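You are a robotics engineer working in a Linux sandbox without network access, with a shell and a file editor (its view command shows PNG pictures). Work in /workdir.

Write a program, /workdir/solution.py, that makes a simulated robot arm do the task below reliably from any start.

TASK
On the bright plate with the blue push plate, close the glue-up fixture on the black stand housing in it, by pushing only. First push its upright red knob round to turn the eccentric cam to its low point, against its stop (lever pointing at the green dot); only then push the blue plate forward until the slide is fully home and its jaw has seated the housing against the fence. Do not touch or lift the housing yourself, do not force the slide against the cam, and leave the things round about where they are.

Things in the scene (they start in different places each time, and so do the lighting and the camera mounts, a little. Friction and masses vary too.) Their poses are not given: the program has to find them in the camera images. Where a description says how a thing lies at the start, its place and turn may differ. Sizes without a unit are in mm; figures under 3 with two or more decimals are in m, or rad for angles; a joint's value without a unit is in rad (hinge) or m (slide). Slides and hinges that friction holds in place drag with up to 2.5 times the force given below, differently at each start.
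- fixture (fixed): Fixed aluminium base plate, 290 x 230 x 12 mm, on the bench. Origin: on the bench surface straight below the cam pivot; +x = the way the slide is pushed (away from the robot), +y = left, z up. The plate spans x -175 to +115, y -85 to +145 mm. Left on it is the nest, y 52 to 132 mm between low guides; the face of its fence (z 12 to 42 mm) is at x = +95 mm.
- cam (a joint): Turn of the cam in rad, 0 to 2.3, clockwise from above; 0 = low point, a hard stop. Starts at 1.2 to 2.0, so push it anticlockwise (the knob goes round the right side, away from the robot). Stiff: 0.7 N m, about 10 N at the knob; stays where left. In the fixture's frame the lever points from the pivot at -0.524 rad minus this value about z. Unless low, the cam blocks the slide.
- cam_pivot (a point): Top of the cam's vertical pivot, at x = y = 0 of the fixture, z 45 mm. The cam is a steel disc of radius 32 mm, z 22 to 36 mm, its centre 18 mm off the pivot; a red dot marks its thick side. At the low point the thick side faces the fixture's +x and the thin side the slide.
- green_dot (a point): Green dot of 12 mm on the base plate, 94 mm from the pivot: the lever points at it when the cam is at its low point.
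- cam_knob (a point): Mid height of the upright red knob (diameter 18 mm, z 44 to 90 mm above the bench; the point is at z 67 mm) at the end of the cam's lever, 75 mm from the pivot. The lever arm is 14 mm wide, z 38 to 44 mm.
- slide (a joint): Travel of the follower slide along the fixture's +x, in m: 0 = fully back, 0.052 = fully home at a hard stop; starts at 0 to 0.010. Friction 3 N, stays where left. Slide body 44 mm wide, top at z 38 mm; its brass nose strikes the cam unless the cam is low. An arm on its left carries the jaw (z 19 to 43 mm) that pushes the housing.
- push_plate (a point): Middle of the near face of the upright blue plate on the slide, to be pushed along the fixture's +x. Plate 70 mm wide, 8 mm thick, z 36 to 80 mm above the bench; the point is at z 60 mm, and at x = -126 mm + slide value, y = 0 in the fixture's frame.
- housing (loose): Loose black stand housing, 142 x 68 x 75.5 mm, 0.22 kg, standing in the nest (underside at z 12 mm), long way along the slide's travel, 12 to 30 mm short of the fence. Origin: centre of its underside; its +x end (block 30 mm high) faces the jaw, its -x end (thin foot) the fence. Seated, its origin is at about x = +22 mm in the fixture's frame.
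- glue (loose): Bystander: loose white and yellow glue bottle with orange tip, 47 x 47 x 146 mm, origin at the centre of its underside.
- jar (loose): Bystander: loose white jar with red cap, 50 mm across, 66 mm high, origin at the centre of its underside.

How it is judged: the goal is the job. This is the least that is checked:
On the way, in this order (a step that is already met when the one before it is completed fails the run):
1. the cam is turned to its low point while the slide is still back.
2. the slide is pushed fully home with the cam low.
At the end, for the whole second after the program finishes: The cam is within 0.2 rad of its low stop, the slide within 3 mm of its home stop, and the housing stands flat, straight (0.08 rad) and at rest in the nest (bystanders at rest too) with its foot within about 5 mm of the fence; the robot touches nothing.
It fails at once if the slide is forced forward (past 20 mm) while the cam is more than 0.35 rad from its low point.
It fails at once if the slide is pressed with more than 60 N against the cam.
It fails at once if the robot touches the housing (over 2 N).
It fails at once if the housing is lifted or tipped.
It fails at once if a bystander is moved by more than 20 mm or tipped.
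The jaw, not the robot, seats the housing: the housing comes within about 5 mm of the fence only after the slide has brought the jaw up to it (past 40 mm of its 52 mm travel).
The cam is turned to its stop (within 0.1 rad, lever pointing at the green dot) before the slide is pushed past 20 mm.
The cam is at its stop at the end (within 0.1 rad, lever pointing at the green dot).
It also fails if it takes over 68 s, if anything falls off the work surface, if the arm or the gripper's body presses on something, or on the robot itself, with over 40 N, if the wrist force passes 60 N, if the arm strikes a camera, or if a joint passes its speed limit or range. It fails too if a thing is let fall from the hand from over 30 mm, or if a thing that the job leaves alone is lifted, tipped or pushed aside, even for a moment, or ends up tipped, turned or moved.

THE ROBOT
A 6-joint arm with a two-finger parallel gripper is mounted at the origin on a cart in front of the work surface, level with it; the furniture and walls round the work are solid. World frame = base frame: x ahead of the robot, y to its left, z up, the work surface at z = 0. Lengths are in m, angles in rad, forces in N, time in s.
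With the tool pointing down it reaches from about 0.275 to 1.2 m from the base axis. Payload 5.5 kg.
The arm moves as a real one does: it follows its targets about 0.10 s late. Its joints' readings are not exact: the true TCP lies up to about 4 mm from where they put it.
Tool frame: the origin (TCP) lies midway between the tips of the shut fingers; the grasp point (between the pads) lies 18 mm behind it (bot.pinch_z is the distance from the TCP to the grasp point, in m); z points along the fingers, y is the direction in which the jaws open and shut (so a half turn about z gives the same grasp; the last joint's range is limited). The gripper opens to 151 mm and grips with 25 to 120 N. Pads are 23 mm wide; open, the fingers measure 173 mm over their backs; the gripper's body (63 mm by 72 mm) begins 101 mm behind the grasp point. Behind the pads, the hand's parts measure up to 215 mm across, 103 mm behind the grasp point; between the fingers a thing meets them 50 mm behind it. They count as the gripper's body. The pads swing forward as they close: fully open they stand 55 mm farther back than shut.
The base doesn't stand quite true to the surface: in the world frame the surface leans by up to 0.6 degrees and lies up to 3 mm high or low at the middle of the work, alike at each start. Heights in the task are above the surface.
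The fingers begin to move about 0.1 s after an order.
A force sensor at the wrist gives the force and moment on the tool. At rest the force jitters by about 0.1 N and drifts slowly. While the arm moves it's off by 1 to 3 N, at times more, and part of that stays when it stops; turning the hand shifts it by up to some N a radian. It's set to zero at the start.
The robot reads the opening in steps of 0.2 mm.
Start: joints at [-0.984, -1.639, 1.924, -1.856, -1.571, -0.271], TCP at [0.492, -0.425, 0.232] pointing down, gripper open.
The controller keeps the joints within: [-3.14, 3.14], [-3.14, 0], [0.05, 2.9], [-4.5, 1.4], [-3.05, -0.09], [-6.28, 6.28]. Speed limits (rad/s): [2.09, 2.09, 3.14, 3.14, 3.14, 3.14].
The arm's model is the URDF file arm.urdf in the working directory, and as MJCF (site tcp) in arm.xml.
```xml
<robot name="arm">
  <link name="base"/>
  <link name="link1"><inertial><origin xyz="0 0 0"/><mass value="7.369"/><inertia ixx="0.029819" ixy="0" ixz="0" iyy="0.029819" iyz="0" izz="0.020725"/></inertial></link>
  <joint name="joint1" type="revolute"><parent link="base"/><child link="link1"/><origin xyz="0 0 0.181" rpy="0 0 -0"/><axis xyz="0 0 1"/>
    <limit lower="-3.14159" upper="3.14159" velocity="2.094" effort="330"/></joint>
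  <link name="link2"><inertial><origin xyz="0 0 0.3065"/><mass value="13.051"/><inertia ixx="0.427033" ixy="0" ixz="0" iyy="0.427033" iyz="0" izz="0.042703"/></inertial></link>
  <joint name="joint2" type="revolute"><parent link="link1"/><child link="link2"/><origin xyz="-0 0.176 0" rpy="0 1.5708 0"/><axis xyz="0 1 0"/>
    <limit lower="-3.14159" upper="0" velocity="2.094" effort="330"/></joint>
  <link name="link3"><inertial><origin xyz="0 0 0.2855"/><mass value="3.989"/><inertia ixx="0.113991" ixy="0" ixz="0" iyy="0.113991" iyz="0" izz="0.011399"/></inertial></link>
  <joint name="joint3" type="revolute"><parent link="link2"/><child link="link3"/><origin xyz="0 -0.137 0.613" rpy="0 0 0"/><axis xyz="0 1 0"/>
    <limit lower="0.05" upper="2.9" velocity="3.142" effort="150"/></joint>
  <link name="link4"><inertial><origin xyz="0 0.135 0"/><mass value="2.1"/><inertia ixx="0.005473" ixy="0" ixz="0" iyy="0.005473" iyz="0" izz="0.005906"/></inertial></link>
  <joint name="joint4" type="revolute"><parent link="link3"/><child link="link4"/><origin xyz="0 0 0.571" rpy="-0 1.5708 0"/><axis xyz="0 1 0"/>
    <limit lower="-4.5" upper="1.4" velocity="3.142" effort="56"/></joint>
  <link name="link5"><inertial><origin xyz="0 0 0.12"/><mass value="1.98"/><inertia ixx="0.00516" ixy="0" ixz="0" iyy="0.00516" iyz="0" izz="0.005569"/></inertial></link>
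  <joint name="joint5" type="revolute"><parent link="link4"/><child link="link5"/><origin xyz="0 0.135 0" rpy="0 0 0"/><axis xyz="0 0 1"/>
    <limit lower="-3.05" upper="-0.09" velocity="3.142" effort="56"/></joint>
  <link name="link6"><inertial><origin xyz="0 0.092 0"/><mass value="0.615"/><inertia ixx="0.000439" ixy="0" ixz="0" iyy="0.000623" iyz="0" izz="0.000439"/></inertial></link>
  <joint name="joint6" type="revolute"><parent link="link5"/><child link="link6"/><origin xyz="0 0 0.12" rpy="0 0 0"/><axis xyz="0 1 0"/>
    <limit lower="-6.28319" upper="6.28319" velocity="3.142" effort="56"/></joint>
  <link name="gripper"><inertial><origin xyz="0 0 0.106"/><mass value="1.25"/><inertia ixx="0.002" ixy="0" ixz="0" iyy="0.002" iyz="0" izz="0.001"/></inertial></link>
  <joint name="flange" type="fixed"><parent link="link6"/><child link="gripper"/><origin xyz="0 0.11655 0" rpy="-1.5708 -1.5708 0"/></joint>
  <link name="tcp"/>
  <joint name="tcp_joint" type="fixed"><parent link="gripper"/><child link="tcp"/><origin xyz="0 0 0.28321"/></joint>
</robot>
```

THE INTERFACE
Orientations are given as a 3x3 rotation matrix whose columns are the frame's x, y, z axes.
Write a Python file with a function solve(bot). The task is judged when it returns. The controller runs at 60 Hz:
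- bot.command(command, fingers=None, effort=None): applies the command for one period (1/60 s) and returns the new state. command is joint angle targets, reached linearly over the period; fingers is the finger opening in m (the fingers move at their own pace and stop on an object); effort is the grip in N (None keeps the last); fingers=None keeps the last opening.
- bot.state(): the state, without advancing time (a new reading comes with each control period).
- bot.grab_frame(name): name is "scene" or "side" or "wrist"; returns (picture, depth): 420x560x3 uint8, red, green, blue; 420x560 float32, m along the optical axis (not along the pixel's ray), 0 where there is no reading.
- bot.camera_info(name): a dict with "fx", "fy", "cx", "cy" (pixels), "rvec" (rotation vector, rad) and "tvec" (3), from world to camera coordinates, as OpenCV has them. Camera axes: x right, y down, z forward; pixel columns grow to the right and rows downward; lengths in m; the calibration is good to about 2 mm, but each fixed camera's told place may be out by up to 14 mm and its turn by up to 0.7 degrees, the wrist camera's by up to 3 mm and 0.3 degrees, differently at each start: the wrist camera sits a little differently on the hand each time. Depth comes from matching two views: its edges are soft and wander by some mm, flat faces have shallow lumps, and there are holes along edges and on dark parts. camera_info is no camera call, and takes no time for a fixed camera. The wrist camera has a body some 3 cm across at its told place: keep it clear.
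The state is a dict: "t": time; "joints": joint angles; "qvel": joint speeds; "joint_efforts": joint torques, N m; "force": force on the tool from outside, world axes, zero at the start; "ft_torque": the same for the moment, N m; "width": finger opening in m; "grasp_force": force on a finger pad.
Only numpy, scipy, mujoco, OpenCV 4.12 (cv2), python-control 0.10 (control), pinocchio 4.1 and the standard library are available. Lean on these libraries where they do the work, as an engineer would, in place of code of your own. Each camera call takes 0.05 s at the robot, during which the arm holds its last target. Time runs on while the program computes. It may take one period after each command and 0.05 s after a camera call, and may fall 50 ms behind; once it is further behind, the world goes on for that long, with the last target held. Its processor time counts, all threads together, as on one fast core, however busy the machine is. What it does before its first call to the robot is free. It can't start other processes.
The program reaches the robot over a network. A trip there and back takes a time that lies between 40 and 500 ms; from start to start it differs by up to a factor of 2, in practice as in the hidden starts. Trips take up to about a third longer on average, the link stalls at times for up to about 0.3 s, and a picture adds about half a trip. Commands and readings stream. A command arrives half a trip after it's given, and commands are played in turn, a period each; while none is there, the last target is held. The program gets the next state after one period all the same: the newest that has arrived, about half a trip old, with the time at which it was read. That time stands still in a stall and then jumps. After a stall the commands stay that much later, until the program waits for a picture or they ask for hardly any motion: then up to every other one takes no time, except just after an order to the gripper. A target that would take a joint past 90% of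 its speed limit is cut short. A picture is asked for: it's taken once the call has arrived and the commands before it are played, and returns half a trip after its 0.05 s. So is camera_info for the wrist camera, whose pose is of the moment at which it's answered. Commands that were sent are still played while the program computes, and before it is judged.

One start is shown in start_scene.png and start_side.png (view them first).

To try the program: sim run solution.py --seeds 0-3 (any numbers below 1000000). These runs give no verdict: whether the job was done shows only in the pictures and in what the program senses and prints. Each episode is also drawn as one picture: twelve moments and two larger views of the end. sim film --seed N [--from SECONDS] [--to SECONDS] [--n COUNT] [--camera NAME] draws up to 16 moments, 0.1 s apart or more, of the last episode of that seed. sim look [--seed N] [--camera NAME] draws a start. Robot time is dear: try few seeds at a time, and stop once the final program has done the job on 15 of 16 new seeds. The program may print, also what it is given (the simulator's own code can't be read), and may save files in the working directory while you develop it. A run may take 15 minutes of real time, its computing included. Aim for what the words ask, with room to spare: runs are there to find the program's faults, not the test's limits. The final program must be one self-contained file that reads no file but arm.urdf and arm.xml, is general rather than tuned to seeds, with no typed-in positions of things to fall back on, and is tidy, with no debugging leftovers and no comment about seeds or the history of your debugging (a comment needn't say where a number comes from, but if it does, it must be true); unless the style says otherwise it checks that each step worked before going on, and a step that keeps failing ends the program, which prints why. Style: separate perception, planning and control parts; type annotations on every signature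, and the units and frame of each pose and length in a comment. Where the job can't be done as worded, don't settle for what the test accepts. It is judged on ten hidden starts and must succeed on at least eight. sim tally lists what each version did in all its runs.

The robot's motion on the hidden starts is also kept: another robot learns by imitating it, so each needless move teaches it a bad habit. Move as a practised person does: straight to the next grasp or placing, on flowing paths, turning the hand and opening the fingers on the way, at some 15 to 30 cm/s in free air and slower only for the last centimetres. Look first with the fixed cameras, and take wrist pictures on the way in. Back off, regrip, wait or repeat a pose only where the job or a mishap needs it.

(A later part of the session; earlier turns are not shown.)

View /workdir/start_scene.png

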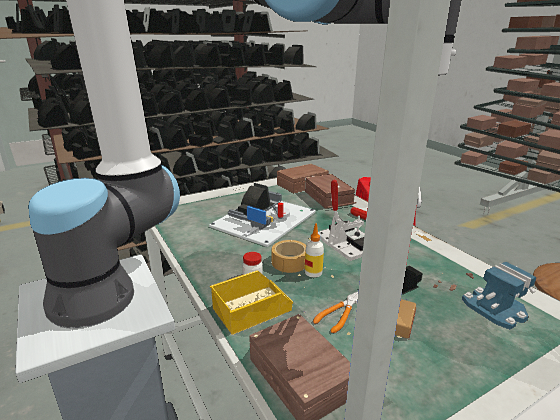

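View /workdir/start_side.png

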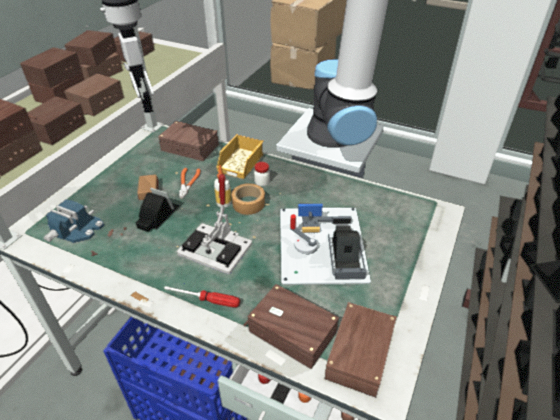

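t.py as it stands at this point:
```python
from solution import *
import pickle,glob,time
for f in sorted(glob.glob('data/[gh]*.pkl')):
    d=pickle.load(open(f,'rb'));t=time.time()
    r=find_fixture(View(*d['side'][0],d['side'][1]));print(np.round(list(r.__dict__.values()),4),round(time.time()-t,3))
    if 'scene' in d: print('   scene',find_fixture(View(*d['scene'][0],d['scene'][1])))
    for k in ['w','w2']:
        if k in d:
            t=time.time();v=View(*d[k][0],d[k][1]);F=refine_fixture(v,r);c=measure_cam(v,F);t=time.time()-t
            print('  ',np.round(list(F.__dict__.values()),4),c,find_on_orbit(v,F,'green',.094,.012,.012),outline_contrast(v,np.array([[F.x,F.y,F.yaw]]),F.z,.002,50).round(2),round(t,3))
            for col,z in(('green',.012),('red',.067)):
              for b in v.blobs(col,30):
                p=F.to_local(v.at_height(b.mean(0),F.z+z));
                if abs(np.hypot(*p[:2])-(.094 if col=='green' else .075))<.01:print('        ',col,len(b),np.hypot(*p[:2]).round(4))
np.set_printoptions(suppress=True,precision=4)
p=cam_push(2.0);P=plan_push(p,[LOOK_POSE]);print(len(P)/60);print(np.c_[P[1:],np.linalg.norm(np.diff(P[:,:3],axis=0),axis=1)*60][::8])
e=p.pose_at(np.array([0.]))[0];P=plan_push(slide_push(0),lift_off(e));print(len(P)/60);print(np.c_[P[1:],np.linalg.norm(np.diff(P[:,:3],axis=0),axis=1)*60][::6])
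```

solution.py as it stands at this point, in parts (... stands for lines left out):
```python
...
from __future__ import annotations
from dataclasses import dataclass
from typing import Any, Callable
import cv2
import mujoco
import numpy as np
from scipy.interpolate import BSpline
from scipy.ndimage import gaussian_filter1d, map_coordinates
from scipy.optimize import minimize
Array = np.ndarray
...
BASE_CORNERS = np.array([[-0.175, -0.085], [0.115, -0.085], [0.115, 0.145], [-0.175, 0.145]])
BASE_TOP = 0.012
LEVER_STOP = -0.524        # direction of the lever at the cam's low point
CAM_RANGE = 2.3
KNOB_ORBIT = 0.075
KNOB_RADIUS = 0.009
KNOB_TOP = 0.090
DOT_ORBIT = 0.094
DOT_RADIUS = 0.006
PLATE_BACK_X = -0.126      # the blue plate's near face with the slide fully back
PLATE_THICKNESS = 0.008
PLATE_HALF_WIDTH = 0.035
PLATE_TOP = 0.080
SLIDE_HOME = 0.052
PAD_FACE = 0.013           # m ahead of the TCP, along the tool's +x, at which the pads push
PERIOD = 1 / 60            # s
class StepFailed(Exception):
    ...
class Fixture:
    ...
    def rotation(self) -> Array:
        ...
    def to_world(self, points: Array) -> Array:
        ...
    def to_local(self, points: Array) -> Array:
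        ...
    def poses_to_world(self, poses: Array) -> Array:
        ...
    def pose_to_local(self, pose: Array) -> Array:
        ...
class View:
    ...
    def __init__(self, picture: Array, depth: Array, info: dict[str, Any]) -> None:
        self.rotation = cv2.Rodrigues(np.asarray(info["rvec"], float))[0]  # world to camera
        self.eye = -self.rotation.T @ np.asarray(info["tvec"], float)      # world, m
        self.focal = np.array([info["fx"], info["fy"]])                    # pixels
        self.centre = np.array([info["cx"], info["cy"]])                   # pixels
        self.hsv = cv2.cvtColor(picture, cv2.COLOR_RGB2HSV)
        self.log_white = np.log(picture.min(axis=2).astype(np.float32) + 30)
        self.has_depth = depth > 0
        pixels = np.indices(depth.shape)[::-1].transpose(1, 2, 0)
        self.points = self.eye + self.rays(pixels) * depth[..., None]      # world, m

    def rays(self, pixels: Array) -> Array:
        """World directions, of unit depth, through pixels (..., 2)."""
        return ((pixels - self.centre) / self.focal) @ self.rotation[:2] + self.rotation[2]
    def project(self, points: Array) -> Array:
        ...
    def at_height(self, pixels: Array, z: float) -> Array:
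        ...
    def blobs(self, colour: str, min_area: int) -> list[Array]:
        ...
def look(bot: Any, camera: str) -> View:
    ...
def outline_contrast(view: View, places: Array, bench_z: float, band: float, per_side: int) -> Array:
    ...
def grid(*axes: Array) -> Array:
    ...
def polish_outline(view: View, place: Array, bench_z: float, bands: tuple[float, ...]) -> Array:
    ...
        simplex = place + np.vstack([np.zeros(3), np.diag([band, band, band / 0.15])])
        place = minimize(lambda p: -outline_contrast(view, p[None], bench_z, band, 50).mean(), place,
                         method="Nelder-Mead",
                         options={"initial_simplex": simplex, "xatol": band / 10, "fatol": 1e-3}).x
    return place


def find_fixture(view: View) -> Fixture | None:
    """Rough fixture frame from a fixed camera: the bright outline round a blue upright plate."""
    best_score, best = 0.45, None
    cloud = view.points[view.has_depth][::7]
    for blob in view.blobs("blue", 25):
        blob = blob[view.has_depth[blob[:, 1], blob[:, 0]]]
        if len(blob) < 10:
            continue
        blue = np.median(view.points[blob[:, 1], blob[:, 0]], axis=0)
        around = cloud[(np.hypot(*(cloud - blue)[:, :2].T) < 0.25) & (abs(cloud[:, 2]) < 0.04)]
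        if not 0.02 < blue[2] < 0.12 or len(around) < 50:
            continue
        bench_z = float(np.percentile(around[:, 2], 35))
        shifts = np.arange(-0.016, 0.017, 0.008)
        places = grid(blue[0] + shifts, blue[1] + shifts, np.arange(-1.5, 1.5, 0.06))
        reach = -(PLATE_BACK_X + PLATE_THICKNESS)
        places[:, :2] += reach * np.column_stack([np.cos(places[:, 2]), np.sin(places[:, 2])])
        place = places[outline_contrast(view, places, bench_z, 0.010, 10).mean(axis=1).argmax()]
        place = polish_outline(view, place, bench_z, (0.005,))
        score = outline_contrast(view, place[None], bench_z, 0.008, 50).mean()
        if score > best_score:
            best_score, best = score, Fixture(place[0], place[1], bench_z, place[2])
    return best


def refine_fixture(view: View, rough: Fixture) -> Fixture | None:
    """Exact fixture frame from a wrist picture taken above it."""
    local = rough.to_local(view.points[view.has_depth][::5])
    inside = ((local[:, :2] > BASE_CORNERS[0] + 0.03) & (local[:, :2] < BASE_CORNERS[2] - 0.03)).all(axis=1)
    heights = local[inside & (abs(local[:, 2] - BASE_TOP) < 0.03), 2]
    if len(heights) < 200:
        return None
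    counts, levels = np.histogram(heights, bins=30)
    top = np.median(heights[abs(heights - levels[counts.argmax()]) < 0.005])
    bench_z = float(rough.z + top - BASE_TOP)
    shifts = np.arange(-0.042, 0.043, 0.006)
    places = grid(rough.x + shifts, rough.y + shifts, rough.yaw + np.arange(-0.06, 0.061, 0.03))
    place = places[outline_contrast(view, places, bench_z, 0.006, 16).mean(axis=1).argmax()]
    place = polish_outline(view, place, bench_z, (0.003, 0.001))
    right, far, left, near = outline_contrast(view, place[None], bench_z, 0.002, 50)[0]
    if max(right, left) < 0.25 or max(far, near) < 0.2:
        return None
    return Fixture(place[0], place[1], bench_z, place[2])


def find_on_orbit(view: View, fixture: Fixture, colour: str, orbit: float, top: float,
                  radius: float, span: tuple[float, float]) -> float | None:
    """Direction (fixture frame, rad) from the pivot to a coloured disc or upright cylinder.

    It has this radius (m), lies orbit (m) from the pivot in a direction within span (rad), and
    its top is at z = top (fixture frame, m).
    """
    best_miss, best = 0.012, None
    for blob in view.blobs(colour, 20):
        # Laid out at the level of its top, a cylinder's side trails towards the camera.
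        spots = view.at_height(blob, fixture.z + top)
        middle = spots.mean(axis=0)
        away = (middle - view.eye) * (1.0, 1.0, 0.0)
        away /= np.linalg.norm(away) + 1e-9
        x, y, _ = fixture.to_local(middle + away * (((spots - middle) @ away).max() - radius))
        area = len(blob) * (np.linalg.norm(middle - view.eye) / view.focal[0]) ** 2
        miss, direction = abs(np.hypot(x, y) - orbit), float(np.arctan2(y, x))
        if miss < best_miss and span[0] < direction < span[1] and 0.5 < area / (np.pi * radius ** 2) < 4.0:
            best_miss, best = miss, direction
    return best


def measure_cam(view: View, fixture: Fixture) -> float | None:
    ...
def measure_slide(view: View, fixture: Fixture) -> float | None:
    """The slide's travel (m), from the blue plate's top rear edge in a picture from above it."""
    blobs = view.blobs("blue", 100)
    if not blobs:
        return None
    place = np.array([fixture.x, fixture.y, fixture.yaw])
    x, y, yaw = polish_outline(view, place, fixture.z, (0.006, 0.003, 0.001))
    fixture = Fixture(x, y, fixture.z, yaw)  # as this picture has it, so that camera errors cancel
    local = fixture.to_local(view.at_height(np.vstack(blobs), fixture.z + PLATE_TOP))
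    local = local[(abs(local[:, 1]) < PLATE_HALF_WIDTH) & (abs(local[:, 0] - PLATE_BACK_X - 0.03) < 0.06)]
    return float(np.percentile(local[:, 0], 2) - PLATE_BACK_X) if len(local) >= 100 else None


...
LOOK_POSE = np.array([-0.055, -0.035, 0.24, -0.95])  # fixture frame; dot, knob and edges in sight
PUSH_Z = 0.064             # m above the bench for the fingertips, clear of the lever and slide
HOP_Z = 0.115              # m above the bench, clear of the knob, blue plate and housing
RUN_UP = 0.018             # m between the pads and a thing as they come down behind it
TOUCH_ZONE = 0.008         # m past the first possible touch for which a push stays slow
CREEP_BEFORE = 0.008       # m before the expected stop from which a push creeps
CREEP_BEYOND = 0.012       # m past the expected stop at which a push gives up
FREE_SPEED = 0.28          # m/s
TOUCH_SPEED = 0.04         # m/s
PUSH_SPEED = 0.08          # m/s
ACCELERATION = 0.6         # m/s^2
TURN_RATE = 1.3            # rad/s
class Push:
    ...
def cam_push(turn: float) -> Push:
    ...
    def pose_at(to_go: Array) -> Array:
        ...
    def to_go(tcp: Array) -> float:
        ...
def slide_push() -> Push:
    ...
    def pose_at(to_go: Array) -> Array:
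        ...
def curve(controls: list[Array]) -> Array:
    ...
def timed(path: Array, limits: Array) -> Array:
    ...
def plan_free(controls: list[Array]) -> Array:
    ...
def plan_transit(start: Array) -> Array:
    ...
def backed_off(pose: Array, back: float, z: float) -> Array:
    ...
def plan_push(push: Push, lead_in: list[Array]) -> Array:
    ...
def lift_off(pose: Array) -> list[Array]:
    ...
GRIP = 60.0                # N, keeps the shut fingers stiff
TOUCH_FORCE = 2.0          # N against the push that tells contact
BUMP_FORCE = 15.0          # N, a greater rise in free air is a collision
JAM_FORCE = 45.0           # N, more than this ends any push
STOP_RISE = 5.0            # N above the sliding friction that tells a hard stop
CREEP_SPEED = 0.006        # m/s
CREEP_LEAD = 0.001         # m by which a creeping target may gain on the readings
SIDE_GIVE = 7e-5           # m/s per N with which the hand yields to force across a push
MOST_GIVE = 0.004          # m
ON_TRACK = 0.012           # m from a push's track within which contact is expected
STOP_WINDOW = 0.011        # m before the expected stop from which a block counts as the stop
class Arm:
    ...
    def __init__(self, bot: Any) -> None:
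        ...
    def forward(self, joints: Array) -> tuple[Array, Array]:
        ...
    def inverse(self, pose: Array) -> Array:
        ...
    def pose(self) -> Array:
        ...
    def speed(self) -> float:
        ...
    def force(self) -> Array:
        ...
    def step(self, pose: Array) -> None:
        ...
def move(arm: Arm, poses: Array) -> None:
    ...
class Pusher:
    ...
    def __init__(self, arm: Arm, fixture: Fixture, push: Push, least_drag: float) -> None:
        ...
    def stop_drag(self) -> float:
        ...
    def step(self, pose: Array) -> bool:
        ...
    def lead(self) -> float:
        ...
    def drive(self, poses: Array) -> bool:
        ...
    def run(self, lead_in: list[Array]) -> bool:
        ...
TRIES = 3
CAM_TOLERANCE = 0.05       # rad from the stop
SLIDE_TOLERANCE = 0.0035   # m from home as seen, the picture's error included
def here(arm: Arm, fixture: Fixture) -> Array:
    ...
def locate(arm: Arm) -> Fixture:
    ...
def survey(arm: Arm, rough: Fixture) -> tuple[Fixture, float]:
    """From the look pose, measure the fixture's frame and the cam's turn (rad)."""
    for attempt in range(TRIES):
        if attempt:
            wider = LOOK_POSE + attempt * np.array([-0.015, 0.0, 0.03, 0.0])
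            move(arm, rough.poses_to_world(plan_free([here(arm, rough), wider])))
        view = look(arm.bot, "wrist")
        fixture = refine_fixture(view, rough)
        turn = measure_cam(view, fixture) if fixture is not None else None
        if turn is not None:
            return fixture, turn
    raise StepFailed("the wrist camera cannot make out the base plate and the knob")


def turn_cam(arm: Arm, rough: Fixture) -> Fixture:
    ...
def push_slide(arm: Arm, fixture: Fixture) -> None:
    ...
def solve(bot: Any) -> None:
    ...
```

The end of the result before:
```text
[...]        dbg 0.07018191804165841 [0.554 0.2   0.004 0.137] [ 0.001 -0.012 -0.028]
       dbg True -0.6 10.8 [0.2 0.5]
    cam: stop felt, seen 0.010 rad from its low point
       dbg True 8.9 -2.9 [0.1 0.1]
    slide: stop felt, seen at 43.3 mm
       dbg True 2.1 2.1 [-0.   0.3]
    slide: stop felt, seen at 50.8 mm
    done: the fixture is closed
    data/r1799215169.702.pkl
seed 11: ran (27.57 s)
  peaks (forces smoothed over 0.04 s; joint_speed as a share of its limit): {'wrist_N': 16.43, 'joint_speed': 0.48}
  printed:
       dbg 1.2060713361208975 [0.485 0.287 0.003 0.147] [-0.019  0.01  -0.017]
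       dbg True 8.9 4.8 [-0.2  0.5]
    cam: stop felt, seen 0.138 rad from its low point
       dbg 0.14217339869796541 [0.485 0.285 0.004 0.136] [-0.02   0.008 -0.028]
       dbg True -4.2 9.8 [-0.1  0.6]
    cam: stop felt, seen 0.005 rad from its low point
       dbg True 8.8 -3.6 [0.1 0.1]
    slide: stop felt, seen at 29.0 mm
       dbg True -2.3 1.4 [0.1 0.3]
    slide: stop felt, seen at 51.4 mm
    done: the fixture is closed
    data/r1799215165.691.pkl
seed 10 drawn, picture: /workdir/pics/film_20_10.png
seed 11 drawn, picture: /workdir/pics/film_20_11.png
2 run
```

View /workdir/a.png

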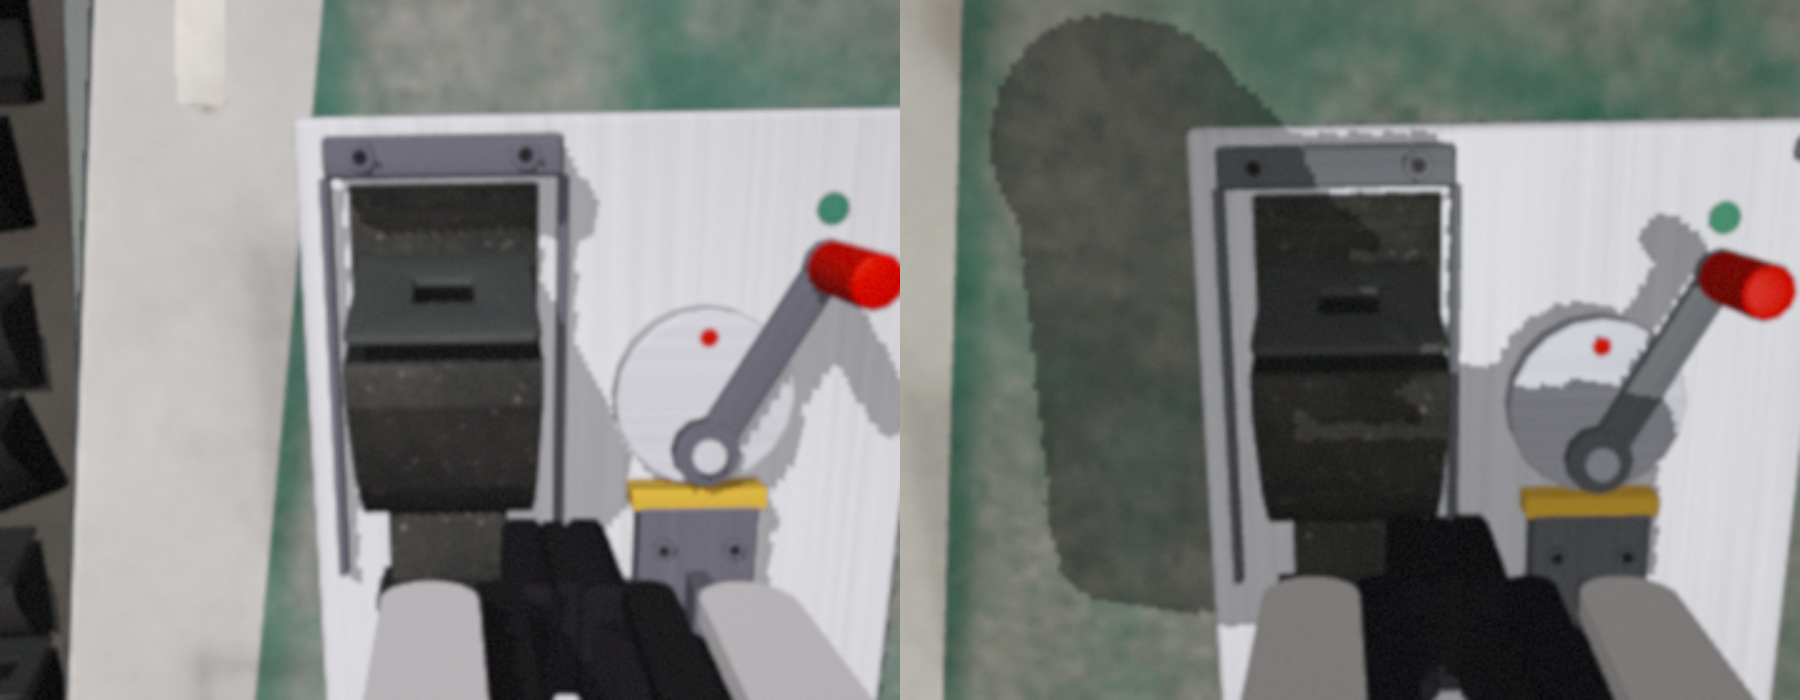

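```bash
cd /workdir; cat > p4.py <<'E'
from solution import *
import pickle,glob
log,pics=pickle.load(open(sorted(glob.glob('data/r*'))[0],'rb'))
r=find_fixture(View(*pics[0][1],pics[0][2]));F=refine_fixture(View(*pics[3][1],pics[3][2]),r)
o=[]
for k in (5,6):
    v=View(*pics[k][1],pics[k][2]);p=np.array([F.x,F.y,F.yaw]);im=pics[k][1][0].copy()
    print(measure_slide(v,F),[polish_outline(v,p,F.z,b)-p for b in((.006,),(.006,.003,.001),(.003,.001))])
    for b in v.blobs('blue',100): im[b[:,1],b[:,0]]=(255,0,255)
    o.append(im)
cv2.imwrite('a.png',np.hstack(o)[...,::-1])
E
python p4.py
```

View /workdir/a.png

```text
0.029053012786472876 [array([ 6.41670042e-03, -5.87908422e-05,  2.38095201e-02]), array([0.01185565, 0.00168222, 0.02463258]), array([ 0.00135947, -0.00019187,  0.01884248])]
0.05051528895312671 [array([ 0.00493976, -0.00081442,  0.01111538]), array([ 0.00134418, -0.0003156 ,  0.0176049 ]), array([ 0.00133781, -0.00031752,  0.01758901])]
```

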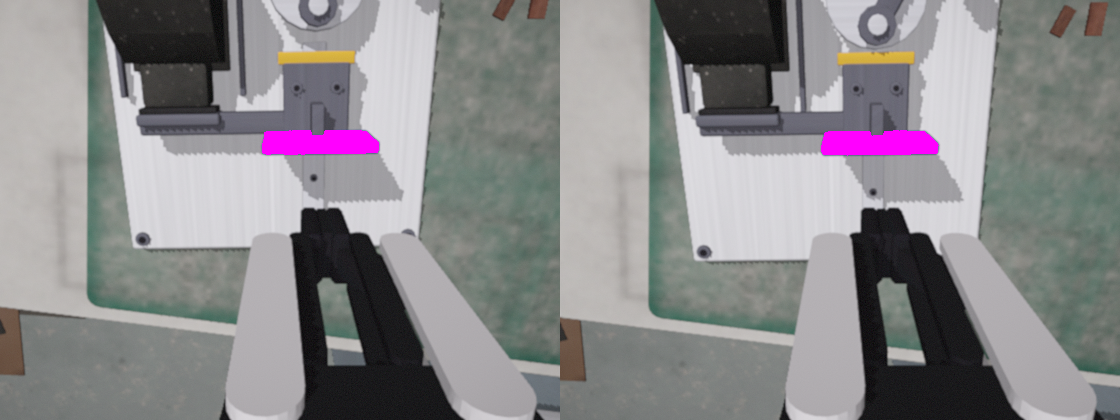

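```bash
cd /workdir; python - <<'E'
import re
s=open('solution.py').read()
def rep(a,b):
    global s
    assert s.count(a)==1,a
    s=s.replace(a,b)
rep("        self.log_white = np.log(picture.min(axis=2).astype(np.float32) + 30)\n","")
rep("""depth[..., None]      # world, m
""","""depth[..., None]      # world, m
        tall = (self.has_depth & (self.points[..., 2] > CLUTTER_Z)).astype(np.uint8)
        self.log_white = np.log(picture.min(axis=2).astype(np.float32) + 30)
        self.log_white[cv2.dilate(tall, np.ones((7, 7), np.uint8)) > 0] = np.nan
""")
rep("""perception

@dataclass""","""perception

CLUTTER_Z = 0.105          # m (world); what is higher, such as the fingers, only hides the fixture


@dataclass""")
rep('''def find_fixture(''','''def fit_outline(view: View, guess: Fixture, bench_z: float, step: float, steps: int) -> Fixture:
    """Fit the base plate's outline in a wrist picture, searching so many steps (m) round a guess."""
    shifts = step * np.arange(-steps, steps + 1)
    places = grid(guess.x + shifts, guess.y + shifts, guess.yaw + step / 0.2 * np.arange(-2, 3))
    place = places[outline_contrast(view, places, bench_z, step, 16).mean(axis=1).argmax()]
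    x, y, yaw = polish_outline(view, place, bench_z, (step / 2, 0.001))
    return Fixture(x, y, bench_z, yaw)


def find_fixture(''')
i=s.index("    bench_z = float(rough.z + top");j=s.index("def find_on_orbit")
s=s[:i]+'''    fixture = fit_outline(view, rough, float(rough.z + top - BASE_TOP), 0.006, 7)
    place = np.array([[fixture.x, fixture.y, fixture.yaw]])
    right, far, left, near = outline_contrast(view, place, fixture.z, 0.002, 50)[0]
    return fixture if max(right, left) > 0.25 and max(far, near) > 0.25 else None


'''+s[j:]
i=s.index("    place = np.array([fixture.x, fixture.y, fixture.yaw])\n");j=s.index("    local = fixture.to_local(view.at_height(np.vstack")
s=s[:i]+"    fixture = fit_outline(view, fixture, fixture.z, 0.002, 4)  # in this picture, so camera errors cancel\n"+s[j:]
rep('''        view = look(arm.bot, "wrist")
''','''        move(arm, np.tile(arm.target, (SETTLE_PERIODS, 1)))
        view = look(arm.bot, "wrist")
''')
rep("TRIES = 3\n","TRIES = 3\nSETTLE_PERIODS = 7         # for the arm's lag, so that a picture and its camera pose agree\n")
s=re.sub(r' *print\("   dbg".*\n','',s)
open('solution.py','w').write(s)
E
cat > p4.py <<'E'
from solution import *
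import pickle,glob
for f in sorted(glob.glob('data/r*')):
  log,pics=pickle.load(open(f,'rb'))
  V=[View(*p[1],p[2]) for p in pics];r=find_fixture(V[0]);F=refine_fixture(V[1],r)
  print(F,[measure_cam(V[k],F) for k in (1,2,3,4)],[measure_slide(V[k],F) for k in (5,6)])
for f in sorted(glob.glob('data/[gh]*')):
  d=pickle.load(open(f,'rb'));r=find_fixture(View(*d['side'][0],d['side'][1]));print(np.round([r.x,r.y,r.yaw],3),'scene' in d and find_fixture(View(*d['scene'][0],d['scene'][1])) is not None)
E
python p4.py; cat solution.py; awk 'length>112' solution.py
```

```text
Fixture(x=np.float64(0.4850238176131777), y=np.float64(0.28708537607062956), z=0.00317148633626042, yaw=np.float64(0.1498169012283475)) [1.2021023742974348, 0.137877638887276, 0.14594262821477877, 0.011490196989414336] [0.04052194684983107, 0.05054493689419651]
Fixture(x=np.float64(0.5545478840327998), y=np.float64(0.202139039568053), z=0.0031499694715458985, yaw=np.float64(0.1508989893777562)) [1.5250137257772527, 0.08375452328642807, 0.07514455322886171, 0.01797069446684807] [0.045063079733943315, 0.050973330097577346]
[0.57  0.227 0.482] True
[0.576 0.122 0.324] True
[0.597 0.159 0.132] True
[0.568 0.128 0.12 ] True
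[0.53  0.291 0.218] True
[0.577 0.118 0.149] True
[0.53  0.291 0.218] False
[0.577 0.118 0.149] False
[0.611 0.16  0.2  ] False
[0.558 0.201 0.251] False
"""Close the glue-up fixture by pushing: turn the cam to its stop, then push the slide home.

The shut fingers point down and push with their flat side (the tool's +x face), so the wrist
camera looks at what is being pushed. Each push ends on its hard stop, which is felt with the
force sensor and then confirmed in a wrist picture.

Units: m, rad, N, s. Frames: "world" is the robot's base frame; "fixture" has its origin on the
bench below the cam pivot, +x along the slide's travel and z up. A "pose" is (x, y, z, heading) of
the TCP pointing down, where heading is the direction of the tool's +x about z.
"""
from __future__ import annotations

from dataclasses import dataclass
from typing import Any, Callable

import cv2
import mujoco
import numpy as np
from scipy.interpolate import BSpline
from scipy.ndimage import gaussian_filter1d, map_coordinates
from scipy.optimize import minimize

Array = np.ndarray

# The fixture's geometry (fixture frame; m, rad).
BASE_CORNERS = np.array([[-0.175, -0.085], [0.115, -0.085], [0.115, 0.145], [-0.175, 0.145]])
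BASE_TOP = 0.012
LEVER_STOP = -0.524        # direction of the lever at the cam's low point
CAM_RANGE = 2.3
KNOB_ORBIT = 0.075
KNOB_RADIUS = 0.009
KNOB_TOP = 0.090
DOT_ORBIT = 0.094
DOT_RADIUS = 0.006
PLATE_BACK_X = -0.126      # the blue plate's near face with the slide fully back
PLATE_THICKNESS = 0.008
PLATE_HALF_WIDTH = 0.035
PLATE_TOP = 0.080
SLIDE_HOME = 0.052

PAD_FACE = 0.013           # m ahead of the TCP, along the tool's +x, at which the pads push
PERIOD = 1 / 60            # s


class StepFailed(Exception):
    """A step of the job could not be done; the message says why."""


# ----------------------------------------------------------------------------- perception

CLUTTER_Z = 0.105          # m (world); what is higher, such as the fingers, only hides the fixture


@dataclass(frozen=True)
class Fixture:
    """The fixture's frame: origin x, y, z (world, m) and turn about z (rad)."""
    x: float
    y: float
    z: float
    yaw: float

    def rotation(self) -> Array:
        """Rotation matrix from fixture axes to world axes."""
        return cv2.Rodrigues(np.array([0.0, 0.0, self.yaw]))[0]

    def to_world(self, points: Array) -> Array:
        """Points (..., 3) from the fixture frame to the world frame (m)."""
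        return points @ self.rotation().T + (self.x, self.y, self.z)

    def to_local(self, points: Array) -> Array:
        """Points (..., 3) from the world frame to the fixture frame (m)."""
        return (points - (self.x, self.y, self.z)) @ self.rotation()

    def poses_to_world(self, poses: Array) -> Array:
        """Poses (n, 4) from the fixture frame to the world frame (m, rad)."""
        return np.column_stack([self.to_world(poses[:, :3]), poses[:, 3] + self.yaw])

    def pose_to_local(self, pose: Array) -> Array:
        """One pose from the world frame to the fixture frame (m, rad)."""
        return np.append(self.to_local(pose[:3]), pose[3] - self.yaw)


class View:
    """One colour and depth picture with its calibration."""

    def __init__(self, picture: Array, depth: Array, info: dict[str, Any]) -> None:
        self.rotation = cv2.Rodrigues(np.asarray(info["rvec"], float))[0]  # world to camera
        self.eye = -self.rotation.T @ np.asarray(info["tvec"], float)      # world, m
        self.focal = np.array([info["fx"], info["fy"]])                    # pixels
        self.centre = np.array([info["cx"], info["cy"]])                   # pixels
        self.hsv = cv2.cvtColor(picture, cv2.COLOR_RGB2HSV)
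        self.has_depth = depth > 0
        pixels = np.indices(depth.shape)[::-1].transpose(1, 2, 0)
        self.points = self.eye + self.rays(pixels) * depth[..., None]      # world, m
        tall = (self.has_depth & (self.points[..., 2] > CLUTTER_Z)).astype(np.uint8)
        self.log_white = np.log(picture.min(axis=2).astype(np.float32) + 30)
        self.log_white[cv2.dilate(tall, np.ones((7, 7), np.uint8)) > 0] = np.nan

    def rays(self, pixels: Array) -> Array:
        """World directions, of unit depth, through pixels (..., 2)."""
        return ((pixels - self.centre) / self.focal) @ self.rotation[:2] + self.rotation[2]

    def project(self, points: Array) -> Array:
        """Pixels (..., 2) of world points (..., 3; m)."""
        local = (points - self.eye) @ self.rotation.T
        return local[..., :2] / local[..., 2:] * self.focal + self.centre

    def at_height(self, pixels: Array, z: float) -> Array:
        """World points (m) where the pixels' rays meet the level z (world, m)."""
        rays = self.rays(pixels)
        return self.eye + rays * (z - self.eye[2]) / rays[..., 2:]

    def blobs(self, colour: str, min_area: int) -> list[Array]:
        """Connected patches of a colour, each as pixels (n, 2) of column and row."""
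        hue, saturation, value = cv2.split(self.hsv)
        mask = {"red": ((hue < 8) | (hue > 170)) & (saturation > 110),
                "green": (hue > 60) & (hue < 90) & (saturation > 60),
                "blue": (hue > 103) & (hue < 120) & (saturation > 80)}[colour] & (value > 35)
        count, labels, stats, _ = cv2.connectedComponentsWithStats(mask.astype(np.uint8))
        found = []
        for label in range(1, count):
            left, top, width, height, area = stats[label]
            if area >= min_area:
                box = labels[top:top + height, left:left + width]
                found.append(np.argwhere(box == label)[:, ::-1] + (left, top))
        return found


def look(bot: Any, camera: str) -> View:
    """Take a picture with the named camera."""
    picture, depth = bot.grab_frame(camera)
    return View(picture, depth, bot.camera_info(camera))


def outline_contrast(view: View, places: Array, bench_z: float, band: float, per_side: int) -> Array:
    """Score (1 at most) per side of the base plate for how much brighter it is inside than outside.

    places (n, 3) are trial x, y, yaw of the fixture (world; m, rad), bench_z is the bench's height
    (world, m), and the picture is sampled band (m) to either side of the outline. Returns (n, 4).
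    """
    corners = BASE_CORNERS @ np.array([1, 1j])
    sides = np.roll(corners, -1) - corners
    ends = [0.96, 0.55, 0.96, 0.96]  # the far side only up to the fence, which hides the rest
    edge = corners[:, None] + sides[:, None] * np.linspace(0.04, ends, per_side, axis=1)
    inward = (1j * sides / abs(sides))[:, None]
    local = np.stack([edge + band * inward, edge - band * inward])
    flat = (np.multiply.outer(np.exp(1j * places[:, 2]), local)
            + (places[:, 0] + 1j * places[:, 1])[:, None, None, None])
    pixels = view.project(np.stack([flat.real, flat.imag, np.full(flat.shape, bench_z + BASE_TOP)], -1))
    white = map_coordinates(view.log_white, [pixels[..., 1], pixels[..., 0]], order=1, cval=np.nan)
    return np.tanh(np.nan_to_num(white[:, 0] - white[:, 1]) / 0.4).mean(axis=-1)


def grid(*axes: Array) -> Array:
    """All combinations of the axes' values, one per row."""
    return np.stack(np.meshgrid(*axes), -1).reshape(-1, len(axes))


def polish_outline(view: View, place: Array, bench_z: float, bands: tuple[float, ...]) -> Array:
    """Improve x, y, yaw of the fixture (world; m, rad) with ever narrower bands (m)."""
    for band in bands:
        simplex = place + np.vstack([np.zeros(3), np.diag([band, band, band / 0.15])])
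        place = minimize(lambda p: -outline_contrast(view, p[None], bench_z, band, 50).mean(), place,
                         method="Nelder-Mead",
                         options={"initial_simplex": simplex, "xatol": band / 10, "fatol": 1e-3}).x
    return place


def fit_outline(view: View, guess: Fixture, bench_z: float, step: float, steps: int) -> Fixture:
    """Fit the base plate's outline in a wrist picture, searching so many steps (m) round a guess."""
    shifts = step * np.arange(-steps, steps + 1)
    places = grid(guess.x + shifts, guess.y + shifts, guess.yaw + step / 0.2 * np.arange(-2, 3))
    place = places[outline_contrast(view, places, bench_z, step, 16).mean(axis=1).argmax()]
    x, y, yaw = polish_outline(view, place, bench_z, (step / 2, 0.001))
    return Fixture(x, y, bench_z, yaw)


def find_fixture(view: View) -> Fixture | None:
    """Rough fixture frame from a fixed camera: the bright outline round a blue upright plate."""
    best_score, best = 0.45, None
    cloud = view.points[view.has_depth][::7]
    for blob in view.blobs("blue", 25):
        blob = blob[view.has_depth[blob[:, 1], blob[:, 0]]]
        if len(blob) < 10:
            continue
        blue = np.median(view.points[blob[:, 1], blob[:, 0]], axis=0)
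        around = cloud[(np.hypot(*(cloud - blue)[:, :2].T) < 0.25) & (abs(cloud[:, 2]) < 0.04)]
        if not 0.02 < blue[2] < 0.12 or len(around) < 50:
            continue
        bench_z = float(np.percentile(around[:, 2], 35))
        shifts = np.arange(-0.016, 0.017, 0.008)
        places = grid(blue[0] + shifts, blue[1] + shifts, np.arange(-1.5, 1.5, 0.06))
        reach = -(PLATE_BACK_X + PLATE_THICKNESS)
        places[:, :2] += reach * np.column_stack([np.cos(places[:, 2]), np.sin(places[:, 2])])
        place = places[outline_contrast(view, places, bench_z, 0.010, 10).mean(axis=1).argmax()]
        place = polish_outline(view, place, bench_z, (0.005,))
        score = outline_contrast(view, place[None], bench_z, 0.008, 50).mean()
        if score > best_score:
            best_score, best = score, Fixture(place[0], place[1], bench_z, place[2])
    return best


def refine_fixture(view: View, rough: Fixture) -> Fixture | None:
    """Exact fixture frame from a wrist picture taken above it."""
    local = rough.to_local(view.points[view.has_depth][::5])
    inside = ((local[:, :2] > BASE_CORNERS[0] + 0.03) & (local[:, :2] < BASE_CORNERS[2] - 0.03)).all(axis=1)
    heights = local[inside & (abs(local[:, 2] - BASE_TOP) < 0.03), 2]
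    if len(heights) < 200:
        return None
    counts, levels = np.histogram(heights, bins=30)
    top = np.median(heights[abs(heights - levels[counts.argmax()]) < 0.005])
    fixture = fit_outline(view, rough, float(rough.z + top - BASE_TOP), 0.006, 7)
    place = np.array([[fixture.x, fixture.y, fixture.yaw]])
    right, far, left, near = outline_contrast(view, place, fixture.z, 0.002, 50)[0]
    return fixture if max(right, left) > 0.25 and max(far, near) > 0.25 else None


def find_on_orbit(view: View, fixture: Fixture, colour: str, orbit: float, top: float,
                  radius: float, span: tuple[float, float]) -> float | None:
    """Direction (fixture frame, rad) from the pivot to a coloured disc or upright cylinder.

    It has this radius (m), lies orbit (m) from the pivot in a direction within span (rad), and
    its top is at z = top (fixture frame, m).
    """
    best_miss, best = 0.012, None
    for blob in view.blobs(colour, 20):
        # Laid out at the level of its top, a cylinder's side trails towards the camera.
        spots = view.at_height(blob, fixture.z + top)
        middle = spots.mean(axis=0)
        away = (middle - view.eye) * (1.0, 1.0, 0.0)
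        away /= np.linalg.norm(away) + 1e-9
        x, y, _ = fixture.to_local(middle + away * (((spots - middle) @ away).max() - radius))
        area = len(blob) * (np.linalg.norm(middle - view.eye) / view.focal[0]) ** 2
        miss, direction = abs(np.hypot(x, y) - orbit), float(np.arctan2(y, x))
        if miss < best_miss and span[0] < direction < span[1] and 0.5 < area / (np.pi * radius ** 2) < 4.0:
            best_miss, best = miss, direction
    return best


def measure_cam(view: View, fixture: Fixture) -> float | None:
    """The cam's turn from its stop (rad): from the knob to the green dot, if that is in sight."""
    knob = find_on_orbit(view, fixture, "red", KNOB_ORBIT, KNOB_TOP, KNOB_RADIUS,
                         (LEVER_STOP - CAM_RANGE - 0.15, LEVER_STOP + 0.15))
    if knob is None:
        return None
    dot = find_on_orbit(view, fixture, "green", DOT_ORBIT, BASE_TOP, DOT_RADIUS,
                        (LEVER_STOP - 0.15, LEVER_STOP + 0.15))
    return (LEVER_STOP if dot is None else dot) - knob


def measure_slide(view: View, fixture: Fixture) -> float | None:
    """The slide's travel (m), from the blue plate's top rear edge in a picture from above it."""
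    blobs = view.blobs("blue", 100)
    if not blobs:
        return None
    fixture = fit_outline(view, fixture, fixture.z, 0.002, 4)  # in this picture, so camera errors cancel
    local = fixture.to_local(view.at_height(np.vstack(blobs), fixture.z + PLATE_TOP))
    local = local[(abs(local[:, 1]) < PLATE_HALF_WIDTH) & (abs(local[:, 0] - PLATE_BACK_X - 0.03) < 0.06)]
    return float(np.percentile(local[:, 0], 2) - PLATE_BACK_X) if len(local) >= 100 else None


# ----------------------------------------------------------------------------- planning

LOOK_POSE = np.array([-0.055, -0.035, 0.24, -0.95])  # fixture frame; dot, knob and edges in sight
PUSH_Z = 0.064             # m above the bench for the fingertips, clear of the lever and slide
HOP_Z = 0.115              # m above the bench, clear of the knob, blue plate and housing
RUN_UP = 0.018             # m between the pads and a thing as they come down behind it
TOUCH_ZONE = 0.008         # m past the first possible touch for which a push stays slow
CREEP_BEFORE = 0.008       # m before the expected stop from which a push creeps
CREEP_BEYOND = 0.012       # m past the expected stop at which a push gives up
FREE_SPEED = 0.28          # m/s
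TOUCH_SPEED = 0.04         # m/s
PUSH_SPEED = 0.08          # m/s
ACCELERATION = 0.6         # m/s^2
TURN_RATE = 1.3            # rad/s


@dataclass(frozen=True)
class Push:
    """A push along a track, whose parameter is the travel (m) still to go to the hard stop."""
    pose_at: Callable[[Array], Array]   # travel to go (n,) -> TCP poses (n, 4), fixture frame
    to_go: Callable[[Array], float]     # TCP position (fixture frame, m) -> travel to go
    touch: float                        # most travel to go at which the pads can meet the thing


def cam_push(turn: float) -> Push:
    """Push the knob round from the cam's turn (rad), with the pads square to its way."""
    behind = KNOB_RADIUS + PAD_FACE

    def pose_at(to_go: Array) -> Array:
        lever = LEVER_STOP - to_go / KNOB_ORBIT
        tcp = (KNOB_ORBIT - 1j * behind) * np.exp(1j * lever)
        return np.column_stack([tcp.real, tcp.imag, np.full(len(lever), PUSH_Z), lever + np.pi / 2])

    def to_go(tcp: Array) -> float:
        at_stop = (KNOB_ORBIT - 1j * behind) * np.exp(1j * LEVER_STOP)
        return float(KNOB_ORBIT * np.angle(at_stop / complex(tcp[0], tcp[1])))

    return Push(pose_at, to_go, turn * KNOB_ORBIT)


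def slide_push() -> Push:
    """Push the middle of the blue plate straight home, from anywhere on the slide's travel."""
    home_x = PLATE_BACK_X + SLIDE_HOME - PAD_FACE

    def pose_at(to_go: Array) -> Array:
        return np.array([home_x, 0.0, PUSH_Z, 0.0]) - np.outer(to_go, [1.0, 0.0, 0.0, 0.0])

    return Push(pose_at, lambda tcp: float(home_x - tcp[0]), SLIDE_HOME)


def curve(controls: list[Array]) -> Array:
    """Dense poses on a smooth curve from the first control pose to the last, guided by the rest."""
    degree = min(3, len(controls) - 1)
    knots = np.r_[np.zeros(degree), np.linspace(0, 1, len(controls) - degree + 1), np.ones(degree)]
    return BSpline(knots, np.array(controls), degree)(np.linspace(0, 1, 300))


def timed(path: Array, limits: Array) -> Array:
    """One pose per control period along a dense path, from rest to rest, within speed limits (m/s)."""
    chords = np.diff(path[:, :3], axis=0)
    steps = np.maximum(np.linalg.norm(chords, axis=1), 1e-9)
    bend = np.linalg.norm(np.gradient(chords / steps[:, None], axis=0), axis=1) / steps
    twist = abs(np.diff(path[:, 3])) / steps
    caps = np.minimum(np.sqrt(ACCELERATION / (bend + 1e-9)), TURN_RATE / (twist + 1e-9))
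    squared = np.minimum(limits, np.append(caps, 0.0)) ** 2
    squared[0] = 0.0
    gain = 2 * ACCELERATION * np.r_[0.0, np.cumsum(steps)]
    squared = np.minimum.accumulate(squared - gain) + gain
    squared = np.minimum.accumulate((squared + gain)[::-1])[::-1] - gain
    speeds = np.sqrt(np.maximum(squared, 1e-10))
    times = np.r_[0.0, np.cumsum(2 * steps / (speeds[:-1] + speeds[1:]))]
    margin = 4 * PERIOD
    ticks = np.arange(-margin, times[-1] + margin + PERIOD, PERIOD)
    poses = np.column_stack([np.interp(ticks, times, column) for column in path.T])
    return gaussian_filter1d(poses, 2.0, axis=0, mode="nearest", radius=4)


def plan_free(controls: list[Array]) -> Array:
    """Timed poses for a move through free air, in the frame of the control poses."""
    path = curve(controls)
    return timed(path, np.full(len(path), FREE_SPEED))


def plan_transit(start: Array) -> Array:
    """Timed poses (fixture frame) from start to the look pose, arching over the bench's clutter."""
    middle = (start + LOOK_POSE) / 2
    middle[2] = max(start[2], LOOK_POSE[2]) + 0.04
    return plan_free([start, middle, LOOK_POSE])


def backed_off(pose: Array, back: float, z: float) -> Array:
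    """The pose moved back (m) against its heading and put at height z (m), in the same frame."""
    return np.array([pose[0] - back * np.cos(pose[3]), pose[1] - back * np.sin(pose[3]), z, pose[3]])


def plan_push(push: Push, lead_in: list[Array]) -> Array:
    """Timed poses (fixture frame): by the lead-in poses, down behind the thing and on to the creep."""
    first = max(push.touch, CREEP_BEFORE) + RUN_UP / 3
    to_go = np.linspace(first, CREEP_BEFORE, 300)
    track = push.pose_at(to_go)
    behind = push.pose_at(np.array([first + 2 * RUN_UP / 3]))[0]
    approach = curve(lead_in + [backed_off(behind, 0.0, HOP_Z + 0.01), backed_off(behind, 0.0, PUSH_Z + 0.025),
                                behind, track[0]])[:-1]
    limits = np.r_[np.where(approach[:, 2] > PLATE_TOP + 0.01, FREE_SPEED, 2 * PUSH_SPEED),
                   np.where(to_go > push.touch - TOUCH_ZONE, TOUCH_SPEED, PUSH_SPEED)]
    return timed(np.vstack([approach, track]), limits)


def lift_off(pose: Array) -> list[Array]:
    """Control poses (fixture frame) that leave a pushed thing backwards and upwards."""
    return [pose, backed_off(pose, 0.012, pose[2] + 0.004), backed_off(pose, 0.02, HOP_Z)]


# ----------------------------------------------------------------------------- control

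GRIP = 60.0                # N, keeps the shut fingers stiff
TOUCH_FORCE = 2.0          # N against the push that tells contact
BUMP_FORCE = 15.0          # N, a greater rise in free air is a collision
JAM_FORCE = 45.0           # N, more than this ends any push
STOP_RISE = 5.0            # N above the sliding friction that tells a hard stop
CREEP_SPEED = 0.006        # m/s
CREEP_LEAD = 0.001         # m by which a creeping target may gain on the readings
SIDE_GIVE = 7e-5           # m/s per N with which the hand yields to force across a push
MOST_GIVE = 0.004          # m
ON_TRACK = 0.012           # m from a push's track within which contact is expected
STOP_WINDOW = 0.011        # m before the expected stop from which a block counts as the stop


class Arm:
    """Streams world poses to the robot and keeps its newest state."""

    def __init__(self, bot: Any) -> None:
        self.model = mujoco.MjModel.from_xml_path("arm.xml")
        self.data = mujoco.MjData(self.model)
        self.bot = bot
        self.state = bot.state()
        self.joints = np.array(self.state["joints"])  # last target, rad
        self.target = self.pose()                     # last target pose, world

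    def forward(self, joints: Array) -> tuple[Array, Array]:
        """TCP position (world, m) and orientation for joint angles (rad)."""
        self.data.qpos[:] = joints
        mujoco.mj_kinematics(self.model, self.data)
        return self.data.site_xpos[0].copy(), self.data.site_xmat[0].reshape(3, 3).copy()

    def inverse(self, pose: Array) -> Array:
        """Joint angles (rad) for a world pose near the last target."""
        cos, sin = np.cos(pose[3]), np.sin(pose[3])
        wanted = np.array([[cos, sin, 0.0], [sin, -cos, 0.0], [0.0, 0.0, -1.0]])
        joints, jacobian = self.joints.copy(), np.zeros((6, 6))
        for _ in range(3):
            position, orientation = self.forward(joints)
            mujoco.mj_comPos(self.model, self.data)
            mujoco.mj_jacSite(self.model, self.data, jacobian[:3], jacobian[3:], 0)
            turn = cv2.Rodrigues(wanted @ orientation.T)[0].ravel()
            joints += np.linalg.solve(jacobian, np.r_[pose[:3] - position, turn])
        return joints

    def pose(self) -> Array:
        """The newest measured pose (world; m, rad)."""
        position, orientation = self.forward(self.state["joints"])
        return np.append(position, np.arctan2(orientation[1, 0], orientation[0, 0]))

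    def speed(self) -> float:
        """The newest measured speed of the TCP (m/s)."""
        joints = np.asarray(self.state["joints"])
        ahead = self.forward(joints + np.asarray(self.state["qvel"]) * PERIOD)[0]
        return float(np.linalg.norm(ahead - self.forward(joints)[0]) / PERIOD)

    def force(self) -> Array:
        """The newest force on the tool (world axes, N)."""
        return np.asarray(self.state["force"])

    def step(self, pose: Array) -> None:
        """Aim at a world pose for one period, with the fingers shut."""
        self.joints, self.target = self.inverse(pose), pose
        self.state = self.bot.command(self.joints, fingers=0.0, effort=GRIP)


def move(arm: Arm, poses: Array) -> None:
    """Play timed world poses through free air; a bump ends the job."""
    allowed = np.linalg.norm(arm.force()) + BUMP_FORCE
    for pose in poses:
        arm.step(pose)
        if np.linalg.norm(arm.force()) > allowed:
            arm.step(arm.pose())
            raise StepFailed("the hand met something in its way")


class Pusher:
    """Carries out one push under force watch, yielding across it so the pads do not scrub."""

    def __init__(self, arm: Arm, fixture: Fixture, push: Push, least_drag: float) -> None:
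        self.arm, self.fixture, self.push = arm, fixture, push
        self.least_drag = least_drag   # N, a drag known not to be the stop
        self.bump_force = float(np.linalg.norm(arm.force())) + BUMP_FORCE  # N
        self.drags = [0.0]             # N, readings from before the creep
        self.give = np.zeros(2)        # m, left of and above the planned track
        self.to_go = np.inf            # m, newest measured travel to go

    def stop_drag(self) -> float:
        """The force against the push (N) that means the stop is reached."""
        return max(float(np.median(self.drags[-10:])), self.least_drag) + STOP_RISE

    def step(self, pose: Array) -> bool:
        """Aim at a pose (fixture frame) for one period. False once the push is blocked."""
        shift = np.array([-self.give[0] * np.sin(pose[3]), self.give[0] * np.cos(pose[3]), self.give[1], 0.0])
        self.arm.step(self.fixture.poses_to_world((pose + shift)[None])[0])
        measured, force = self.arm.pose(), self.arm.force()
        tcp = self.fixture.to_local(measured[:3])
        to_go = self.push.to_go(tcp)
        if np.linalg.norm(tcp - self.push.pose_at(np.array([to_go]))[0, :3]) > ON_TRACK:
            return bool(np.linalg.norm(force) < self.bump_force)
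        cos, sin = np.cos(measured[3]), np.sin(measured[3])
        self.to_go, drag = to_go, float(-force @ (cos, sin, 0.0))
        if drag > TOUCH_FORCE:
            across = np.array([force @ (-sin, cos, 0.0), force[2]])
            self.give = np.clip(self.give + SIDE_GIVE * PERIOD * across, -MOST_GIVE, MOST_GIVE)
        if to_go > STOP_WINDOW:
            self.drags.append(drag)
        elif drag > self.stop_drag():
            return False
        return bool(np.linalg.norm(force) < JAM_FORCE)

    def lead(self) -> float:
        """How far the target is ahead of the newest reading along the push (m)."""
        return self.to_go - self.push.to_go(self.fixture.to_local(self.arm.target[:3]))

    def drive(self, poses: Array) -> bool:
        """Play timed poses (fixture frame), then creep on. True if something blocked the push."""
        if not all(self.step(pose) for pose in poses):
            return True
        for _ in range(round(2.0 / PERIOD)):  # the readings catch up with the commands
            if self.lead() < 0.004 and self.arm.speed() < 2 * CREEP_SPEED:
                break
            if not self.step(poses[-1]):
                return True
        # The arm is a stiff spring, so bounding the lead bounds the force whatever the link's delay.
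        aim, sag = CREEP_BEFORE, self.lead()
        while aim > -CREEP_BEYOND:
            sag = min(sag, self.lead())
            aim -= CREEP_SPEED * PERIOD * (1.0 if self.lead() < sag + CREEP_LEAD else 0.15)
            if not self.step(self.push.pose_at(np.array([aim]))[0]):
                return True
        return False

    def run(self, lead_in: list[Array]) -> bool:
        """Come in by the lead-in poses (fixture frame), push and unload. True if the stop was felt."""
        blocked = self.drive(plan_push(self.push, lead_in))
        self.arm.step(self.arm.pose())
        return blocked and self.to_go <= STOP_WINDOW


# ----------------------------------------------------------------------------- the job

TRIES = 3
SETTLE_PERIODS = 7         # for the arm's lag, so that a picture and its camera pose agree
CAM_TOLERANCE = 0.05       # rad from the stop
SLIDE_TOLERANCE = 0.0035   # m from home as seen, the picture's error included


def here(arm: Arm, fixture: Fixture) -> Array:
    """The arm's last target pose in the fixture frame."""
    return fixture.pose_to_local(arm.target)


def locate(arm: Arm) -> Fixture:
    """Find the fixture roughly with the fixed cameras."""
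    for camera in ("side", "scene") * TRIES:
        fixture = find_fixture(look(arm.bot, camera))
        if fixture is not None:
            return fixture
    raise StepFailed("neither fixed camera shows the fixture")


def survey(arm: Arm, rough: Fixture) -> tuple[Fixture, float]:
    """From the look pose, measure the fixture's frame and the cam's turn (rad)."""
    for attempt in range(TRIES):
        if attempt:
            wider = LOOK_POSE + attempt * np.array([-0.015, 0.0, 0.03, 0.0])
            move(arm, rough.poses_to_world(plan_free([here(arm, rough), wider])))
        move(arm, np.tile(arm.target, (SETTLE_PERIODS, 1)))
        view = look(arm.bot, "wrist")
        fixture = refine_fixture(view, rough)
        turn = measure_cam(view, fixture) if fixture is not None else None
        if turn is not None:
            return fixture, turn
    raise StepFailed("the wrist camera cannot make out the base plate and the knob")


def turn_cam(arm: Arm, rough: Fixture) -> Fixture:
    """Turn the cam to its stop, starting at the look pose. Returns the exact fixture frame."""
    fixture, least_drag = rough, 0.0
    for attempt in range(TRIES):
        if attempt:
            move(arm, fixture.poses_to_world(plan_free(lift_off(here(arm, fixture)) + [LOOK_POSE])))
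        fixture, turn = survey(arm, fixture)
        if turn < CAM_TOLERANCE / 2:
            return fixture
        pusher = Pusher(arm, fixture, cam_push(turn), least_drag)
        felt = pusher.run([here(arm, fixture)])
        left = measure_cam(look(arm.bot, "wrist"), fixture)
        print(f"cam: stop {'felt' if felt else 'not felt'},",
              "knob not seen" if left is None else f"seen {left:.3f} rad from its low point")
        if felt and left is not None and left < CAM_TOLERANCE:
            return fixture
        least_drag = pusher.stop_drag()
    move(arm, fixture.poses_to_world(plan_free(lift_off(here(arm, fixture)))))
    raise StepFailed("the cam does not reach its stop, so the slide is left alone")


def push_slide(arm: Arm, fixture: Fixture) -> None:
    """Hop from the knob to behind the blue plate, push the slide home and come clear."""
    lead_in, least_drag = lift_off(here(arm, fixture)), 0.0
    for _ in range(TRIES):
        pusher = Pusher(arm, fixture, slide_push(), least_drag)
        felt = pusher.run(lead_in)
        move(arm, fixture.poses_to_world(plan_free(lift_off(here(arm, fixture)))))
        travel = measure_slide(look(arm.bot, "wrist"), fixture)
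        print(f"slide: stop {'felt' if felt else 'not felt'},",
              "blue plate not seen" if travel is None else f"seen at {travel * 1000:.1f} mm")
        if felt and travel is not None and travel > SLIDE_HOME - SLIDE_TOLERANCE:
            return
        lead_in, least_drag = [here(arm, fixture)], pusher.stop_drag()
    raise StepFailed("the slide is not confirmed at its home stop")


def solve(bot: Any) -> None:
    """Close the fixture; prints the outcome."""
    arm = Arm(bot)
    try:
        rough = locate(arm)
        move(arm, rough.poses_to_world(plan_transit(here(arm, rough))))
        push_slide(arm, turn_cam(arm, rough))
        print("done: the fixture is closed")
    except StepFailed as reason:
        print(f"stopped: {reason}")
```

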